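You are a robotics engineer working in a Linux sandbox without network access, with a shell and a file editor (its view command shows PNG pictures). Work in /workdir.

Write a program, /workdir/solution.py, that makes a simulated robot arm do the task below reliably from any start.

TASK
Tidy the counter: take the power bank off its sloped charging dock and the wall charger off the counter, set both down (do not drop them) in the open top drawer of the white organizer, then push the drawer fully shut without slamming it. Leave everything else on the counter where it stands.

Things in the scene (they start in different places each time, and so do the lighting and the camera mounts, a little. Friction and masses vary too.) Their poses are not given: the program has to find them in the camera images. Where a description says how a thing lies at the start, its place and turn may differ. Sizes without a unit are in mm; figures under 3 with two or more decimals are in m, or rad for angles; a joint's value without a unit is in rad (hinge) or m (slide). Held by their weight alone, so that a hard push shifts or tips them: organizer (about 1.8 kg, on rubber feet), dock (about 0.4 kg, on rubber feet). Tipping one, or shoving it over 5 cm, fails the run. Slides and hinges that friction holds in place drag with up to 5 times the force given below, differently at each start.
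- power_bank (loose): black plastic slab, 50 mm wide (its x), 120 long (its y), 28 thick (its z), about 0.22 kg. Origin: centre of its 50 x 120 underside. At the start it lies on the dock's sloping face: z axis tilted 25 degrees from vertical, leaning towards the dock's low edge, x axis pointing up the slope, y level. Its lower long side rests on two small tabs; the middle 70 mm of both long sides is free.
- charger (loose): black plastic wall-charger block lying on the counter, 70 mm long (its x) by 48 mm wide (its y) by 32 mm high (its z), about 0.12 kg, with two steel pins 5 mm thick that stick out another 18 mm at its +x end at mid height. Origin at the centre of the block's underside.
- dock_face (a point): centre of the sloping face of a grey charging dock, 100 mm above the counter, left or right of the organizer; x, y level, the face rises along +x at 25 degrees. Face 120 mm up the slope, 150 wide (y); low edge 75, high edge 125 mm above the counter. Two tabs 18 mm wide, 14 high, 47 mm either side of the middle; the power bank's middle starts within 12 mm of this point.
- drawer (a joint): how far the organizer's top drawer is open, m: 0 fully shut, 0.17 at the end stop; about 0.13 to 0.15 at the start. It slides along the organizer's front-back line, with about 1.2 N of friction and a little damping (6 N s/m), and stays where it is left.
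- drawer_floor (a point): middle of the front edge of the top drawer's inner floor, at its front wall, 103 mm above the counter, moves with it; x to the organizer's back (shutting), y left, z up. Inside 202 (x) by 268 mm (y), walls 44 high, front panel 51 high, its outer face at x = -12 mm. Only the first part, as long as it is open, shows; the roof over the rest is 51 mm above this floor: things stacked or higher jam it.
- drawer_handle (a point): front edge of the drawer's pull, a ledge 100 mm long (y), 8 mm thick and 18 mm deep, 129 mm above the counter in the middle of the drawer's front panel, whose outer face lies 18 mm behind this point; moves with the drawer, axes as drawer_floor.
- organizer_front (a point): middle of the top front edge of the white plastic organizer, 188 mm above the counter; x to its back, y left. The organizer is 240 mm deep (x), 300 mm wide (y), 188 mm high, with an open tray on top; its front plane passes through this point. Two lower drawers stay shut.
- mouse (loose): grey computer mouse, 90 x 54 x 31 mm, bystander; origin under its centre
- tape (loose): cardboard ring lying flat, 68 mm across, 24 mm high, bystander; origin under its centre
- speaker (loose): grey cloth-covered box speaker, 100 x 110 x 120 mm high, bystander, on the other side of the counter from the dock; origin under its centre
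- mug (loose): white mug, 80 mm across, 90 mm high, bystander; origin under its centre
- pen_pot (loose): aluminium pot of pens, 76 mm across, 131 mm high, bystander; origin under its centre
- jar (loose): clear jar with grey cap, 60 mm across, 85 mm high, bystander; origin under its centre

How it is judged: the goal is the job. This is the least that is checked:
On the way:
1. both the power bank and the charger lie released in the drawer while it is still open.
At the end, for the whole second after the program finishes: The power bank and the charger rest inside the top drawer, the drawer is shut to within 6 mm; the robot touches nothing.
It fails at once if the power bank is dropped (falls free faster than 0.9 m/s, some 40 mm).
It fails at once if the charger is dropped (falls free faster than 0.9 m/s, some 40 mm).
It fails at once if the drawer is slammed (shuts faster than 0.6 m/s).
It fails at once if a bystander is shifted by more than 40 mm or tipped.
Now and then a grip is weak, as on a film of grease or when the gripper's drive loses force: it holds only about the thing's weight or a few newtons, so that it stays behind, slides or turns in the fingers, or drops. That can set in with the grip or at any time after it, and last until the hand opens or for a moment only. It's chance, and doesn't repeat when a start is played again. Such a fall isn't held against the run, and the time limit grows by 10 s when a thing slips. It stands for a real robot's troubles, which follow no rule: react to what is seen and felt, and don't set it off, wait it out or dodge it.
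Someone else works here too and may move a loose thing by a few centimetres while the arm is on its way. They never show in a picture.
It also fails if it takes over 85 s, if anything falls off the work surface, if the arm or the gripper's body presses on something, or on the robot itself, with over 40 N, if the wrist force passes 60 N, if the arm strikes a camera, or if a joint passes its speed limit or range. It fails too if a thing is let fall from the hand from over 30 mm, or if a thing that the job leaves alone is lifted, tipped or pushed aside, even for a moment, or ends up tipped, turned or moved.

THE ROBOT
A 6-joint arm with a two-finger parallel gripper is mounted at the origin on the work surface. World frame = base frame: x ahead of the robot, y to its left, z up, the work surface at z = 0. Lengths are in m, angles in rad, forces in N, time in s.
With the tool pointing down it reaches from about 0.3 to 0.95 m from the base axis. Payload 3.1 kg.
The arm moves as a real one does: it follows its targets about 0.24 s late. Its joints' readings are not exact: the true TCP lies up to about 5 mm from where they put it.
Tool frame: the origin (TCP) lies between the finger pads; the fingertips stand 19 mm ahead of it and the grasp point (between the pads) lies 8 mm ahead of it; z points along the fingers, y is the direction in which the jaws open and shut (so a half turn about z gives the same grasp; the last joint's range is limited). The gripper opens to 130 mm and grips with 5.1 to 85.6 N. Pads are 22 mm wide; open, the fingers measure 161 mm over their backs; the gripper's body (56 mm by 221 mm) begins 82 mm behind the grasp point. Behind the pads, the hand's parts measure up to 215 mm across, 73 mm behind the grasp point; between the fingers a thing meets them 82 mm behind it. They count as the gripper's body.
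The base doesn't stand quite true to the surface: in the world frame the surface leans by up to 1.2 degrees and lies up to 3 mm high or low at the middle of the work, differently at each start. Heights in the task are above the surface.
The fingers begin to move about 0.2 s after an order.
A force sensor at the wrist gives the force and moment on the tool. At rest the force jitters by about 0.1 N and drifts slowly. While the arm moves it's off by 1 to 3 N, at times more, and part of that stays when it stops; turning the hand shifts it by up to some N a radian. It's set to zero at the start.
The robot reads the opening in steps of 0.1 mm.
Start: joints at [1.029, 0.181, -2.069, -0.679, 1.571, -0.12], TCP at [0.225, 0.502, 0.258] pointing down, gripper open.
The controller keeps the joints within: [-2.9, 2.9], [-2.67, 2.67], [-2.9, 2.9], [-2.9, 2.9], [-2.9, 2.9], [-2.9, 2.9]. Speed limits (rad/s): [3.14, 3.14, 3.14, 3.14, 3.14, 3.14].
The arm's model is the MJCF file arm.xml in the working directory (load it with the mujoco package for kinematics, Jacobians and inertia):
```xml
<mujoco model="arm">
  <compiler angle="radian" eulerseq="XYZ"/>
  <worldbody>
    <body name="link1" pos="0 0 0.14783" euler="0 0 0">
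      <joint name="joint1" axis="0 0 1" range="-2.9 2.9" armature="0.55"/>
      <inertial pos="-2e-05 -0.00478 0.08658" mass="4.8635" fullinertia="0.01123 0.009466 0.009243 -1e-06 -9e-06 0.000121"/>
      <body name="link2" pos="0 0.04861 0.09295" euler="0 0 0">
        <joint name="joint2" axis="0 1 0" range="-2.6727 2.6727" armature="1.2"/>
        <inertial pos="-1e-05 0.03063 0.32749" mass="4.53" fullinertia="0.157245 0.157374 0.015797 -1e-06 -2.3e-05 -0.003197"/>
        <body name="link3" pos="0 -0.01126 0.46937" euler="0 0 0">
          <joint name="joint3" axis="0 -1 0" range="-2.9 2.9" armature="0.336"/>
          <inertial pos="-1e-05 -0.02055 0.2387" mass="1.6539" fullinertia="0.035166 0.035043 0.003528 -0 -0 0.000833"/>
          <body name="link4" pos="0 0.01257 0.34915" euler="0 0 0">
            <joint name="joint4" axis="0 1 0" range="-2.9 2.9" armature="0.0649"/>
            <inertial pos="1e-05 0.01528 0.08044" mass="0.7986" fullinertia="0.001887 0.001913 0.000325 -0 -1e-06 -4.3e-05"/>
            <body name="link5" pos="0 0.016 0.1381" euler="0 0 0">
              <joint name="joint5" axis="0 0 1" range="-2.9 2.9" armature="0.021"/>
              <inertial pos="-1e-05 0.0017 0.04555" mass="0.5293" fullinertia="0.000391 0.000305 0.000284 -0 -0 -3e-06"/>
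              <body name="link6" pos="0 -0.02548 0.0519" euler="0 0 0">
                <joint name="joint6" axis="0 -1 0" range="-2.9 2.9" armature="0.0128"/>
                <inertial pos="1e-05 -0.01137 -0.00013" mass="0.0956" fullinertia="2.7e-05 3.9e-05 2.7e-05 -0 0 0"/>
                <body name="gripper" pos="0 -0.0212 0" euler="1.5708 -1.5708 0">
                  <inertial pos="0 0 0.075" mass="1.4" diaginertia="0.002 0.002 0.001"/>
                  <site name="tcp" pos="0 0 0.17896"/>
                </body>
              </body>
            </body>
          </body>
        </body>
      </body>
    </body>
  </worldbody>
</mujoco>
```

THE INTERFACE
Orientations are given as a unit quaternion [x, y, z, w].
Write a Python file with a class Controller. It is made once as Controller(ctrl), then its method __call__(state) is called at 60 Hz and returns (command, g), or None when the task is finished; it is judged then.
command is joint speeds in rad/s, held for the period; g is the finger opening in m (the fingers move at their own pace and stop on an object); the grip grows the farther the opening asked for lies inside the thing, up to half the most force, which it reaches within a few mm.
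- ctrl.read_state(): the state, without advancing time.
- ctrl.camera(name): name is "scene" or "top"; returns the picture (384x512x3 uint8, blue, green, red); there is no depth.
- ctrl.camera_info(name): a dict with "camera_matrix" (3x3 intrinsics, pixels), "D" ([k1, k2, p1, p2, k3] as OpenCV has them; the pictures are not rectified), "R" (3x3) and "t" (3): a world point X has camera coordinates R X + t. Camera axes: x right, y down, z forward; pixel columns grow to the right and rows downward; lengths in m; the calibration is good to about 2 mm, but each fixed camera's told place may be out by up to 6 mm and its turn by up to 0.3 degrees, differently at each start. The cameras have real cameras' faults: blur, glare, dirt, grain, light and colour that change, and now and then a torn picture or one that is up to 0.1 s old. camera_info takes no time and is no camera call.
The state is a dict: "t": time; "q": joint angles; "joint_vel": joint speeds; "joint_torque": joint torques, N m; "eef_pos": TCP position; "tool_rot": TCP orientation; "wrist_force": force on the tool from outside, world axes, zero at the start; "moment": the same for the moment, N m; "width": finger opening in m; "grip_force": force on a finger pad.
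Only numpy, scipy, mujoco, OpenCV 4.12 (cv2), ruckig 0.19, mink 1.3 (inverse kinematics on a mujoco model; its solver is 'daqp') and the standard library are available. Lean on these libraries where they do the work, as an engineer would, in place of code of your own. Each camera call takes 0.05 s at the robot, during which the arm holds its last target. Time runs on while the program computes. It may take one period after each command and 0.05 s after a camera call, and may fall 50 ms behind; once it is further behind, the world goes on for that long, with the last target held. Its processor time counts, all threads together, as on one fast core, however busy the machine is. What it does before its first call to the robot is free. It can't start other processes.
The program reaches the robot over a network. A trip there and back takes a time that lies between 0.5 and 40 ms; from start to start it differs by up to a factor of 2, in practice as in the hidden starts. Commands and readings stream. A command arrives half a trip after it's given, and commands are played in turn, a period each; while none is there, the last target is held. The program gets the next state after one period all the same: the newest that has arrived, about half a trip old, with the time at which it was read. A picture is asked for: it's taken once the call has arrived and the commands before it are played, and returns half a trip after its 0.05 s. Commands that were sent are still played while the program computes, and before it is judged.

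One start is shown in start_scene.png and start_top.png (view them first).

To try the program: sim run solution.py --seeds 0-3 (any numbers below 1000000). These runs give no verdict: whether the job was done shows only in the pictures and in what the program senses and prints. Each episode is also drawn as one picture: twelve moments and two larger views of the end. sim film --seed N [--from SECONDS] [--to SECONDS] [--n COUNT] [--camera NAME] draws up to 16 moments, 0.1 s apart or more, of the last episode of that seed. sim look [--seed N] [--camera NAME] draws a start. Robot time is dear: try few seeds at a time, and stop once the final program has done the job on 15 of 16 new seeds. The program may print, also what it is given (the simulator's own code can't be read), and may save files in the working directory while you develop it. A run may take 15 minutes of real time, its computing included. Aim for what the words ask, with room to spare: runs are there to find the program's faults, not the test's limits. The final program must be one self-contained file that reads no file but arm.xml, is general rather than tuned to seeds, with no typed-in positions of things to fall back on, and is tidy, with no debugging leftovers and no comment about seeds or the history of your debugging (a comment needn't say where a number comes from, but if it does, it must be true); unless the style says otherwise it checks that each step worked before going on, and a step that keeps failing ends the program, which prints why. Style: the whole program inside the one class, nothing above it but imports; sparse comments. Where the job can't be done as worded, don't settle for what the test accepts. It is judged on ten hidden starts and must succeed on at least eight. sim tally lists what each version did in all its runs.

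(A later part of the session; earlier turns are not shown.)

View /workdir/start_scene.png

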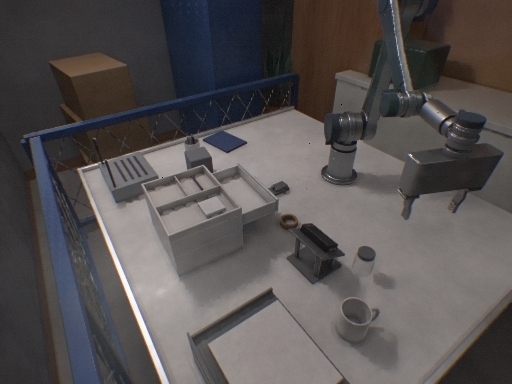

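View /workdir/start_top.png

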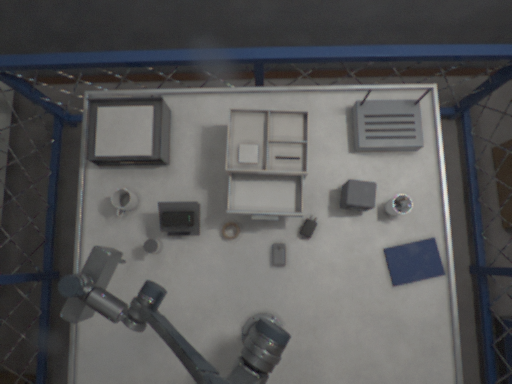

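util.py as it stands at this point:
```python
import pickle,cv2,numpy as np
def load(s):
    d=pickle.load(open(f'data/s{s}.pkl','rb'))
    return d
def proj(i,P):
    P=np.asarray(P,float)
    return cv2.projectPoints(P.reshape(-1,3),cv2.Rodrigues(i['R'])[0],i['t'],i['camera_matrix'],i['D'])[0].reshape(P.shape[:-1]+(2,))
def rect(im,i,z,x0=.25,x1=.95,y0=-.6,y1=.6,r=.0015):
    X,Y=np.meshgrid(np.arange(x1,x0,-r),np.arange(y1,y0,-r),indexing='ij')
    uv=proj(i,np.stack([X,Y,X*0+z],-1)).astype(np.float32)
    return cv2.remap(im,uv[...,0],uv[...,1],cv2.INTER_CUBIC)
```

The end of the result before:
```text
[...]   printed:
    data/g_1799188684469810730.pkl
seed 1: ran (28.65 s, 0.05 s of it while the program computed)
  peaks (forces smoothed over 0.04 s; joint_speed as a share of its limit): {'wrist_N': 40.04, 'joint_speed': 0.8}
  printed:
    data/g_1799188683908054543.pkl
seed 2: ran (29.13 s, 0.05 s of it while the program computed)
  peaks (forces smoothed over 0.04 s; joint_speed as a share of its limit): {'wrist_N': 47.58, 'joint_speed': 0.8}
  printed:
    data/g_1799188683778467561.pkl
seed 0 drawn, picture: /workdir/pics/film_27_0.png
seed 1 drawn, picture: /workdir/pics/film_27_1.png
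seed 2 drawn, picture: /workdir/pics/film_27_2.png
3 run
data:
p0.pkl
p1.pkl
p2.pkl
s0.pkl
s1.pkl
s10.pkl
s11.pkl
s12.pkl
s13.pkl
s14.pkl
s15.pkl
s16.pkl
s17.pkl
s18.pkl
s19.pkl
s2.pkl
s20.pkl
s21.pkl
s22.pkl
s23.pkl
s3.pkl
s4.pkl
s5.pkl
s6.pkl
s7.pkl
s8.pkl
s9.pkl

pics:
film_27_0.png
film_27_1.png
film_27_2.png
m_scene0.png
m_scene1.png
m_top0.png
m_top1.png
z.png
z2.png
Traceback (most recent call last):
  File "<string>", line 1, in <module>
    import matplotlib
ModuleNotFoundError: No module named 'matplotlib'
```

```bash
cd /workdir; cat > a.py <<'E'
from util import *
np.set_printoptions(precision=2,suppress=True,linewidth=200)
d=pickle.load(open('data/p0.pkl','rb'))
for k,(tag,q,p,st) in enumerate(d['log']):
    if k%(4 if tag in('hold','close','open') else 8 if tag in('touch','up') else 15)==0: print(tag,'%.2f'%st['t'],(p*1000).round(1),((st['eef_pos']-p)*1000).round(1),st['wrist_force'],st['moment']*1000//1,'%.1f %.1f'%(st['width']*1000,st['grip_force']))
ims=[]
for s in d['shots']:
    for n in('top','scene'):
        im=np.median(s[n],0).astype(np.uint8); uv=proj(s[n+'_info'],s['state']['eef_pos']+[0,0,.07])
        w=200 if n=='scene' and s['state']['eef_pos'][2]>.4 else 130
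        ims.append(cv2.resize(cv2.getRectSubPix(im,(w,w),tuple(map(float,uv))),(480,480),interpolation=cv2.INTER_CUBIC))
cv2.imwrite('pics/z.png',np.vstack([np.hstack(ims[i:i+4]) for i in range(0,16,4)]))
E
python a.py
```

View /workdir/pics/z.png

```text
 0.00 [223.5 500.  255.1] [ 0. -0. -0.] [0. 0. 0.] [-1. -1.  0.] 130.4 0.0
 0.25 [223.5 500.  255.1] [ 0. -0.  0.] [-0.05 -0.09 -0.01] [ 4. -8.  1.] 130.1 0.0
 0.81 [231.1 503.6 258.2] [-7.5 -3.7 -3.1] [-0.41 -0.32 -0.26] [-16.  12.  -2.] 130.0 0.0
 1.06 [289.  526.6 281.9] [-49.1 -18.1 -17.8] [-1.55  0.52 -0.54] [-46. 120.   4.] 130.0 0.0
 1.31 [402.8 547.8 328.3] [-99.1 -15.8 -38.1] [-4.47  0.92 -1.62] [  5. 120. -11.] 130.0 0.0
 1.56 [524.3 536.8 378.7] [-109.7   12.5  -43.1] [-2.3   2.11  0.67] [57. 38. -5.] 130.0 0.0
 1.81 [599.9 510.2 411.2] [-72.   26.3 -28.7] [-1.02  1.67 -1.08] [ 26. -42.   8.] 130.0 0.0
 2.06 [619.9 500.1 419.9] [-20.9   9.1  -8.2] [ 0.4  -0.62  0.75] [-56. -62.  14.] 130.0 0.0
 2.31 [620. 500. 420.] [-0.6 -0.7  1. ] [-1.17  0.01  0.62] [-37.  28. -10.] 130.0 0.0
 2.56 [620. 500. 420.] [0.8 0.5 2.5] [-1.26 -0.47  0.12] [-29.  55.   2.] 130.0 0.0
 2.81 [620. 500. 420.] [-0.   2.2  2.7] [-1.13 -0.38 -0.15] [-35.  50.  -2.] 130.0 0.0
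 3.38 [620. 500. 420.] [1.4 0.5 2.7] [-1.47 -0.64 -0.25] [-13.  58.   6.] 130.0 0.0
 3.62 [620. 500. 420.] [1.2 0.7 2.7] [-1.74 -0.56 -1.27] [-25.  61.  21.] 130.0 0.0
 3.88 [620. 500. 420.] [1.2 0.8 2.7] [0.28 0.69 0.53] [-1. 32.  6.] 130.0 0.0
 4.12 [620. 500. 420.] [1.2 0.8 2.7] [-0.02 -1.46 -0.52] [-12.  17. -92.] 130.0 0.0
 4.38 [620. 500. 420.] [1.2 0.8 2.7] [-0.45  0.81 -0.09] [-22.   0. -19.] 130.0 0.0
 4.62 [620. 500. 420.] [1.2 0.8 2.7] [ 0.78 -0.44 -0.06] [-18. -10. -11.] 130.0 0.0
 4.88 [620. 500. 420.] [1.3 0.6 2.7] [ 0.55 -0.35 -0.08] [-20. -15. -12.] 130.0 0.0
 5.12 [620. 500. 420.] [1.4 0.5 2.7] [ 0.27 -0.2  -0.14] [-23.  -7. -11.] 130.0 0.0
 5.68 [617.5 491.9 409.3] [ 4.1  8.4 13.2] [0.7  0.19 1.72] [-22.  21.   0.] 130.0 0.0
 5.93 [597.1 450.3 359. ] [20.5 37.  44.6] [2.64 1.14 2.54] [ 61. -39. -11.] 130.0 0.0
 6.18 [539.9 379.3 286. ] [54.6 64.3 66. ] [0.31 0.36 2.64] [ 50. -88.  -3.] 130.0 0.0
 6.43 [473.8 318.9 234.4] [65.9 57.1 50.1] [-1.8  -0.37 -1.69] [-12.   8.  -3.] 130.0 0.0
 6.68 [450.2 300.1 220.1] [32.1 20.6 18.7] [ 0.95 -1.28  0.44] [-85. 105.  19.] 130.0 0.0
 6.93 [450. 300. 220.] [8.4 2.9 4.7] [-0.89 -0.1   0.51] [-45.  56.  -3.] 130.0 0.0
 7.18 [450. 300. 220.] [2.9 2.2 2.7] [-0.83  0.34  0.29] [-11.  33.  -2.] 130.0 0.0
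 7.43 [450. 300. 220.] [2.5 1.2 2.4] [-0.51  0.23  0.05] [ -6.  30. -12.] 130.0 0.0
 8.00 [449.2 294.1 219.4] [3.2 6.3 2.8] [-0.71  0.25  0.04] [20. 20.  6.] 130.0 0.0
 8.25 [444.2 265.4 216.4] [ 6.8 25.1  4.9] [ 0.07 -0.06  0.01] [33. 16.  9.] 130.0 0.0
 8.50 [431.9 220.1 210.9] [13.6 40.3  7.2] [-0.15  0.56  0.17] [ 26. -10.  10.] 130.0 0.0
 8.75 [414.9 178.  204.8] [18.4 38.7  8. ] [2.56 0.24 0.94] [-29. -22.  -1.] 130.0 0.0
 9.00 [402.7 154.6 200.8] [15.1 22.4  6.3] [ 0.6  -2.17  1.33] [-43.   3. -22.] 130.0 0.0
 9.25 [400. 150. 200.] [7.2 4.3 3.6] [ 1.01 -1.5   0.15] [-76.   0. -26.] 130.0 0.0
 9.50 [400. 150. 200.] [ 3.8 -0.5  2.5] [ 0.81 -1.    0.01] [-50. -20. -19.] 130.0 0.0
 9.75 [400. 150. 200.] [2.4 1.4 2.2] [ 0.81 -1.53  0.08] [-64.   6. -13.] 130.0 0.0
 10.31 [400.1 149.9 200. ] [2.6 0.3 2.1] [ 1.05 -1.15  0.  ] [-43. -17. -11.] 130.0 0.0
 10.56 [415.3 141.1 200.9] [-11.9   7.8   1.2] [ 0.27 -0.82  0.08] [-38.  76. -23.] 130.0 0.0
 10.81 [463.1 107.3 202.7] [-39.1  29.3   1.2] [-0.83 -2.06  0.12] [  9.  48. -20.] 130.0 0.0
 11.06 [519.2  53.3 202.4] [-47.9  48.6   3.1] [1.66 1.26 0.46] [41.  7. -7.] 130.0 0.0
 11.31 [553.1  10.1 200.6] [-30.7  41.2   4.5] [ 0.05 -2.14  0.98] [-22. -39.  11.] 130.0 0.0
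 11.56 [560.   0. 200.] [-7.8 10.   3.4] [-0.74 -0.98  0.28] [-39. -11.   8.] 130.0 0.0
 11.81 [560.   0. 200.] [-0.7  0.2  2.9] [-12.37   1.28   8.75] [ 187. 1897.  -33.] 129.8 5.9
 12.06 [560.   0. 200.] [ 0.4 -1.1  2.9] [-12.47   1.68   8.59] [ 215. 1939.   -7.] 129.8 6.1
 12.62 [560.   -0.2 200. ] [ 0.6 -1.1  2.9] [-12.57   1.55   8.8 ] [ 228. 1964.  -36.] 129.8 6.1
 12.87 [553.5 -25.2 200.2] [ 7.3 23.5  2.7] [-7.71  9.57  5.92] [1796. 1129.  578.] 129.9 4.0
 13.12 [ 524.9 -102.5  200.7] [28.  65.3  1.6] [-1.    2.44  0.73] [ 88. -22.  11.] 130.0 0.0
 13.37 [ 473.2 -189.6  200.6] [49.5 75.7  2.1] [ 1.5   0.96 -1.57] [ -3. -39.   7.] 130.0 0.0
 13.62 [ 430.1 -240.   200.1] [42.6 43.7  2.5] [-1.9  -1.86 -2.25] [-296.  102.   -7.] 130.0 0.0
 13.87 [ 420. -250.  200.] [14.3  9.1  2.2] [-0.64 -1.83  0.26] [-95.  51. -22.] 130.0 0.0
 14.12 [ 420. -250.  200.] [ 3.  -1.7  2.1] [ 1.06 -1.08  0.34] [-39. -12.  -5.] 130.0 0.0
 14.37 [ 420. -250.  200.] [ 2.2 -1.6  2.1] [ 0.86 -0.93  0.1 ] [-42. -26. -17.] 130.0 0.0
 14.93 [ 419.8 -250.1  200. ] [ 2.2 -1.7  2.1] [ 1.1  -1.   -0.06] [-29. -13. -13.] 130.0 0.0
 15.18 [ 392.1 -264.3  201.2] [26.2 10.5  1.2] [ 1.97  0.24 -0.05] [ -10. -100.   -7.] 130.0 0.0
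 15.43 [ 318.  -290.4  202. ] [64.4 18.9  1.7] [ 2.81 -1.12 -0.13] [ -25. -100.   -8.] 130.0 0.0
 15.68 [ 259.4 -299.5  200.5] [54.2  4.9  3.9] [ 2.3  -2.11 -1.02] [-56. -18. -31.] 130.0 0.0
 15.93 [ 250. -300.  200.] [13.3 -3.1  3.1] [ 0.27 -1.82 -0.63] [-62.  58. -14.] 130.0 0.0
 16.18 [ 250. -300.  200.] [ 2.2 -3.   2.3] [ 0.85 -1.74  0.22] [-54. -17. -29.] 130.0 0.0
 16.43 [ 250. -300.  200.] [ 1.3 -2.5  2.1] [ 0.77 -1.99  0.19] [-59. -25. -20.] 130.0 0.0
down 16.99 [ 250.2 -300.3  199.1] [ 1.8 -1.6  3.1] [ 1.05 -1.72  0.1 ] [-64. -11.  -7.] 130.0 0.0
down 17.24 [ 254.6 -307.9  171.9] [-1.9  3.7 26.6] [ 1.   -1.76  1.16] [-38.  -4. -11.] 130.0 0.0
down 17.49 [ 258.  -313.8  111.1] [-0.5  1.3 54.9] [ 1.63 -0.91 -0.36] [-77.  -9. -17.] 130.0 0.0
down 17.74 [ 253.7 -306.3   59.1] [  6.1 -10.2  48.9] [ 0.27 -2.5  -0.44] [-81. -25. -24.] 130.0 0.0
down 17.99 [ 250.1 -300.2   40.6] [ 5.2 -9.2 20.7] [ 0.2  -0.74 -1.07] [-42. -31.  -9.] 130.0 0.0
down 18.24 [ 250. -300.   40.] [ 1.9 -4.3  4.2] [ 0.4  -2.13 -0.7 ] [-54.  -4. -23.] 130.0 0.0
down 18.49 [ 250. -300.   40.] [ 1.3 -3.1  1.5] [ 1.02 -1.72  0.15] [-58. -17. -27.] 130.0 0.0
touch 18.76 [ 250.  -300.    38.7] [ 1.1 -2.8  2.3] [ 1.   -1.57  0.21] [-58. -21. -11.] 130.0 0.0
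touch 18.89 [ 250. -300.   36.] [ 1.1 -2.9  4.3] [ 1.24 -1.52  0.31] [-63. -32. -25.] 130.0 0.0
touch 19.02 [ 250.  -300.    33.3] [ 1.  -2.8  5. ] [ 0.89 -1.87  0.02] [-61. -26. -25.] 130.0 0.0
touch 19.16 [ 250.  -300.    30.7] [ 1.  -2.8  5.2] [ 0.65 -1.72  0.38] [-61. -31. -33.] 130.0 0.0
touch 19.29 [ 250. -300.   28.] [ 1.  -2.7  5.3] [ 0.74 -1.69  0.  ] [-52. -31. -26.] 130.0 0.0
touch 19.43 [ 250.  -300.    25.3] [ 1.1 -2.7  5.3] [ 0.98 -1.36 -0.17] [-45. -20. -19.] 130.0 0.0
touch 19.56 [ 250.  -300.    22.7] [ 1.7 -3.8  5.4] [ 1.12 -1.61 -0.  ] [-28. -17. -31.] 130.0 0.0
touch 19.69 [ 250. -300.   20.] [ 2.  -4.3  5.5] [ 0.93 -1.54 -0.26] [-37. -23. -18.] 130.0 0.0
touch 19.82 [ 250.  -300.    17.3] [ 1.6 -3.5  5.4] [ 0.67 -1.72 -0.02] [-51. -21. -26.] 130.0 0.0
touch 19.96 [ 250.  -300.    14.7] [ 1.3 -3.1  5.3] [ 1.03 -1.76  0.56] [-56. -24. -30.] 130.0 0.0
hold 20.09 [ 250.  -300.    12.7] [ 1.6 -3.1  5.3] [-0.74  0.6  17.73] [1851.  109.  290.] 130.0 8.7
hold 20.16 [ 250.  -300.    12.7] [ 1.5 -3.   5.3] [-1.02 -1.08 26.06] [1706. -369.   96.] 130.0 12.8
hold 20.23 [ 250.  -300.    12.7] [ 1.3 -2.9  5.2] [-0.18 -0.15 30.65] [2190. -818.   48.] 130.0 15.2
hold 20.29 [ 250.  -300.    12.7] [ 1.3 -2.9  5.1] [-2.39  0.76 37.33] [2770. -485.  227.] 130.0 18.5
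hold 20.36 [ 250.  -300.    12.7] [ 1.3 -2.9  5.1] [-3.71  1.62 41.81] [3259. -347.  346.] 130.0 20.8
hold 20.43 [ 250.  -300.    12.7] [ 1.3 -2.9  5.1] [-4.05  1.93 43.75] [3505. -331.  399.] 130.0 21.9
hold 20.49 [ 250.  -300.    12.7] [ 1.2 -2.9  5.1] [-4.47  2.21 45.02] [3621. -322.  433.] 130.0 22.5
hold 20.56 [ 250.  -300.    12.7] [ 1.2 -2.9  5.1] [-4.53  2.33 45.82] [3694. -284.  452.] 130.0 22.8
hold 20.62 [ 250.  -300.    12.7] [ 1.2 -2.9  5.1] [-4.65  2.55 46.11] [3749. -289.  452.] 130.0 23.0
up 20.76 [ 250.  -300.    14.2] [ 1.2 -2.9  3.6] [-4.5   2.48 46.36] [3770. -273.  460.] 130.0 23.1
up 20.89 [ 250.1 -300.1   22.5] [ 1.1 -2.8 -4.6] [ 0.55 -0.81 30.76] [2087. -920.    1.] 130.0 15.3
up 21.02 [ 250.  -300.    27.6] [ 0.3 -2.2 -8.9] [ 0.18 -0.2  -1.14] [ 38.  47. -11.] 130.0 0.0
up 21.16 [ 250.  -300.    27.7] [ 0.4 -2.  -4.1] [ 1.26 -1.69  0.37] [-62. -12. -13.] 130.0 0.0
up 21.29 [ 250.  -300.    27.7] [ 0.6 -2.3 -1.2] [ 1.17 -1.07  0.07] [-37. -19. -11.] 130.0 0.0
up 21.43 [ 250.  -300.    27.7] [ 0.7 -2.5  0. ] [ 1.19 -1.26  0.12] [-65. -26. -10.] 130.0 0.0
up 21.56 [ 250.  -300.    27.7] [ 0.9 -2.6  0.4] [ 0.95 -1.3  -0.  ] [-58. -19. -20.] 130.0 0.0
touch 21.69 [ 250.  -300.    26.3] [ 1.  -2.6  1.9] [ 0.98 -1.32 -0.02] [-48. -28. -21.] 130.0 0.0
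touch 21.82 [ 250. -300.   25.] [ 1.  -2.5  3. ] [ 1.38 -1.21 -0.24] [-30. -11.  -6.] 130.0 0.0
touch 21.96 [ 250.  -300.    23.7] [ 1.1 -2.7  3.3] [ 1.31 -1.09  0.17] [-59. -36.  -9.] 130.0 0.0
touch 22.09 [ 250.  -300.    22.3] [ 1.2 -2.8  3.2] [ 1.09 -1.59  0.33] [-51. -31. -18.] 130.0 0.0
touch 22.23 [ 250. -300.   21.] [ 1.3 -2.9  3.1] [ 1.06 -1.5   0.13] [-54. -25. -23.] 130.0 0.0
touch 22.36 [ 250.  -300.    19.7] [ 1.3 -2.9  3. ] [ 0.91 -1.09  0.06] [-54. -30. -12.] 130.0 0.0
touch 22.49 [ 250.  -300.    18.3] [ 1.3 -3.   3. ] [ 0.82 -1.43  0.1 ] [-53. -31. -13.] 130.0 0.0
touch 22.62 [ 250. -300.   17.] [ 1.4 -3.1  3. ] [ 0.76 -1.8   0.21] [-46. -33. -21.] 130.0 0.0
touch 22.76 [ 250.  -300.    15.7] [ 1.4 -3.1  3. ] [ 0.96 -1.66  0.3 ] [-76. -31.  -7.] 130.0 0.0
hold 22.89 [ 250. -300.   15.] [ 1.4 -3.   2.9] [-1.02 -0.41 11.5 ] [808. 152. 142.] 130.0 5.6
hold 22.96 [ 250. -300.   15.] [ 1.2 -3.   2.8] [-0.71 -0.01 15.62] [1261. -209.  120.] 130.0 7.8
hold 23.02 [ 250. -300.   15.] [ 1.2 -2.9  2.8] [-0.95 -0.45 19.05] [1370. -198.  153.] 130.0 9.4
hold 23.09 [ 250. -300.   15.] [ 1.2 -2.9  2.8] [-1.08 -0.71 20.8 ] [1448. -192.  142.] 130.0 10.3
hold 23.16 [ 250. -300.   15.] [ 1.2 -2.9  2.8] [-1.16 -0.55 21.69] [1524. -253.  148.] 130.0 10.7
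hold 23.23 [ 250. -300.   15.] [ 1.1 -2.9  2.8] [-1.07 -0.41 22.12] [1577. -273.  150.] 130.0 11.0
hold 23.29 [ 250. -300.   15.] [ 1.1 -2.9  2.8] [-0.93 -0.52 22.49] [1580. -277.  152.] 130.0 11.1
hold 23.36 [ 250. -300.   15.] [ 1.1 -2.9  2.8] [-0.97 -0.64 22.71] [1589. -273.  146.] 130.0 11.2
hold 23.43 [ 250. -300.   15.] [ 1.1 -2.9  2.8] [-0.88 -0.68 22.75] [1604. -274.  158.] 130.0 11.3
up 23.56 [ 250.  -300.1   18.1] [ 1.1 -2.8 -0.4] [-0.93 -0.7  22.74] [1593. -289.  151.] 130.0 11.2
up 23.69 [ 250.  -300.1   26.8] [ 1.2 -2.9 -9. ] [-0.4  -0.42  4.56] [502.  15.  70.] 130.0 2.2
up 23.82 [ 250. -300.   30.] [ 1.  -1.9 -8. ] [ 1.64 -0.93  0.33] [  2.   0. -24.] 130.0 0.0
up 23.96 [ 250. -300.   30.] [ 0.5 -2.1 -2.9] [ 1.74 -1.49  0.17] [-51.   3. -13.] 130.0 0.0
up 24.09 [ 250. -300.   30.] [ 0.8 -2.3 -0.6] [ 1.   -1.31 -0.1 ] [-49. -16.  -8.] 130.0 0.0
up 24.23 [ 250. -300.   30.] [ 0.9 -2.4  0.2] [ 1.34 -1.51  0.24] [-59. -24. -18.] 130.0 0.0
close 24.36 [ 250. -300.   30.] [ 1.  -2.5  0.5] [ 1.   -1.5  -0.06] [-55. -26. -26.] 130.0 0.0
close 24.43 [ 250. -300.   30.] [ 1.  -2.6  0.6] [ 1.2  -1.61  0.12] [-57. -21.  -9.] 130.0 0.0
close 24.49 [ 250. -300.   30.] [ 1.  -2.6  0.6] [ 1.21 -1.59 -0.02] [-61. -22. -16.] 130.0 0.0
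close 24.56 [ 250. -300.   30.] [ 1.  -2.6  0.7] [ 1.09 -1.52 -0.02] [-53. -22. -20.] 126.6 0.0
close 24.62 [ 250. -300.   30.] [ 1.  -2.6  0.7] [ 1.26 -1.57  0.04] [-45. -10. -27.] 111.5 0.0
close 24.69 [ 250. -300.   30.] [ 1.  -2.6  0.7] [ 1.09 -1.52 -0.03] [-51. -20. -18.] 92.7 0.0
close 24.76 [ 250. -300.   30.] [ 1.1 -2.6  0.7] [ 0.92 -1.44 -0.07] [-54. -22. -18.] 72.9 0.0
close 24.82 [ 250. -300.   30.] [ 1.1 -2.6  0.7] [ 1.08 -1.47 -0.12] [-52. -17. -17.] 53.0 0.0
close 24.89 [ 250. -300.   30.] [ 1.1 -2.6  0.7] [ 1.15 -1.45 -0.08] [-54. -15. -25.] 33.0 0.0
close 24.96 [ 250. -300.   30.] [ 1.1 -2.6  0.7] [ 0.95 -1.46 -0.07] [-52. -17. -21.] 13.1 0.0
close 25.02 [ 250. -300.   30.] [ 1.1 -2.6  0.7] [ 1.2  -1.53 -0.13] [-50. -23. -12.] 3.2 0.0
close 25.09 [ 250. -300.   30.] [ 1.1 -2.7  0.7] [ 1.09 -1.45 -0.16] [-67. -13. -22.] 0.8 0.0
close 25.16 [ 250. -300.   30.] [ 1.1 -2.7  0.7] [ 1.08 -1.69  0.06] [-52. -14. -31.] 0.4 0.0
close 25.23 [ 250. -300.   30.] [ 1.  -2.7  0.7] [ 1.17 -1.55 -0.04] [-52. -18.  -2.] 0.4 0.0
close 25.29 [ 250. -300.   30.] [ 1.  -2.7  0.7] [ 1.14 -1.53  0.13] [-62. -15. -15.] 0.4 0.0
close 25.36 [ 250. -300.   30.] [ 1.  -2.7  0.7] [ 1.15 -1.49 -0.12] [-52. -24.  -6.] 0.4 0.0
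close 25.43 [ 250. -300.   30.] [ 1.  -2.7  0.7] [ 1.02 -1.51 -0.19] [-59. -24. -11.] 0.4 0.0
close 25.49 [ 250. -300.   30.] [ 1.  -2.7  0.7] [ 1.21 -1.38 -0.09] [-60. -21. -20.] 0.4 0.0
close 25.56 [ 250. -300.   30.] [ 1.  -2.7  0.7] [ 1.02 -1.42 -0.18] [-47. -21. -24.] 0.4 0.0
close 25.62 [ 250. -300.   30.] [ 1.  -2.7  0.7] [ 1.08 -1.63 -0.  ] [-64. -11. -13.] 0.4 0.0
close 25.69 [ 250. -300.   30.] [ 1.  -2.7  0.7] [ 1.07 -1.47  0.08] [-67. -21. -21.] 0.4 0.0
close 25.76 [ 250. -300.   30.] [ 1.  -2.7  0.7] [ 1.11 -1.45 -0.03] [-56. -35.  -3.] 0.4 0.0
close 25.82 [ 250. -300.   30.] [ 1.  -2.7  0.7] [ 1.   -1.56 -0.12] [-57. -21.  -7.] 0.4 0.0
close 25.89 [ 250. -300.   30.] [ 1.  -2.7  0.7] [ 1.13 -1.44 -0.01] [-53. -30. -13.] 0.4 0.0
close 25.96 [ 250. -300.   30.] [ 1.  -2.7  0.7] [ 0.97 -1.6  -0.05] [-53. -14. -36.] 0.4 0.0
close 26.02 [ 250. -300.   30.] [ 1.  -2.7  0.7] [ 0.95 -1.45 -0.03] [-49. -24. -12.] 0.4 0.0
close 26.09 [ 250. -300.   30.] [ 1.  -2.7  0.7] [ 1.06 -1.62 -0.07] [-48. -14. -17.] 0.4 0.0
close 26.16 [ 250. -300.   30.] [ 1.  -2.7  0.7] [ 1.06 -1.61 -0.17] [-59. -11. -14.] 0.4 0.0
close 26.23 [ 250. -300.   30.] [ 1.  -2.7  0.7] [ 1.12 -1.45  0.03] [-52. -23. -24.] 0.4 0.0
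close 26.29 [ 250. -300.   30.] [ 1.  -2.7  0.7] [ 1.12 -1.5  -0.2 ] [-55. -24. -28.] 0.4 0.0
open 26.36 [ 250. -300.   30.] [ 1.  -2.7  0.7] [ 1.09 -1.54 -0.02] [-64. -17. -23.] 0.4 0.0
open 26.43 [ 250. -300.   30.] [ 1.  -2.7  0.7] [ 1.08 -1.59 -0.18] [-52. -31. -24.] 0.4 0.0
open 26.49 [ 250. -300.   30.] [ 1.  -2.7  0.7] [ 1.14 -1.45 -0.01] [-56. -34. -25.] 0.4 0.0
open 26.56 [ 250. -300.   30.] [ 1.  -2.7  0.7] [ 1.11 -1.26 -0.08] [-67. -33. -13.] 3.9 0.0
open 26.62 [ 250. -300.   30.] [ 1.  -2.7  0.7] [ 1.2  -1.7   0.07] [-59. -17. -20.] 19.0 0.0
open 26.69 [ 250. -300.   30.] [ 1.1 -2.7  0.7] [ 1.12 -1.45  0.01] [-69. -19. -12.] 37.8 0.0
open 26.76 [ 250. -300.   30.] [ 1.1 -2.7  0.7] [ 1.08 -1.66 -0.13] [-59. -17. -13.] 57.5 0.0
open 26.82 [ 250. -300.   30.] [ 1.1 -2.7  0.7] [ 1.04 -1.6  -0.05] [-56. -26. -15.] 73.8 0.0
open 26.89 [ 250. -300.   30.] [ 1.1 -2.7  0.7] [ 1.09 -1.44 -0.02] [-56. -17. -15.] 78.5 0.0
open 26.96 [ 250. -300.   30.] [ 1.1 -2.7  0.7] [ 1.03 -1.56  0.09] [-50. -14. -16.] 79.6 0.0
open 27.02 [ 250. -300.   30.] [ 1.1 -2.7  0.7] [ 0.99 -1.67 -0.08] [-58.  -9. -43.] 79.9 0.0
open 27.09 [ 250. -300.   30.] [ 1.1 -2.7  0.7] [ 1.06 -1.58 -0.02] [-60. -20. -25.] 80.0 0.0
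open 27.16 [ 250. -300.   30.] [ 1.1 -2.7  0.7] [ 1.04 -1.6  -0.1 ] [-50. -15. -21.] 80.0 0.0
open 27.23 [ 250. -300.   30.] [ 1.1 -2.7  0.7] [ 0.96 -1.48 -0.04] [-62.  -5. -30.] 80.0 0.0
open 27.29 [ 250. -300.   30.] [ 1.1 -2.7  0.7] [ 1.09 -1.54 -0.02] [-54. -14. -14.] 80.0 0.0
open 27.36 [ 250. -300.   30.] [ 1.1 -2.7  0.7] [ 1.01 -1.54 -0.05] [-47. -18.  -7.] 80.0 0.0
open 27.43 [ 250. -300.   30.] [ 1.1 -2.7  0.7] [ 1.11 -1.47 -0.07] [-60. -12. -18.] 80.0 0.0
open 27.49 [ 250. -300.   30.] [ 1.1 -2.7  0.7] [ 1.2  -1.46  0.02] [-53. -19. -16.] 80.0 0.0
```

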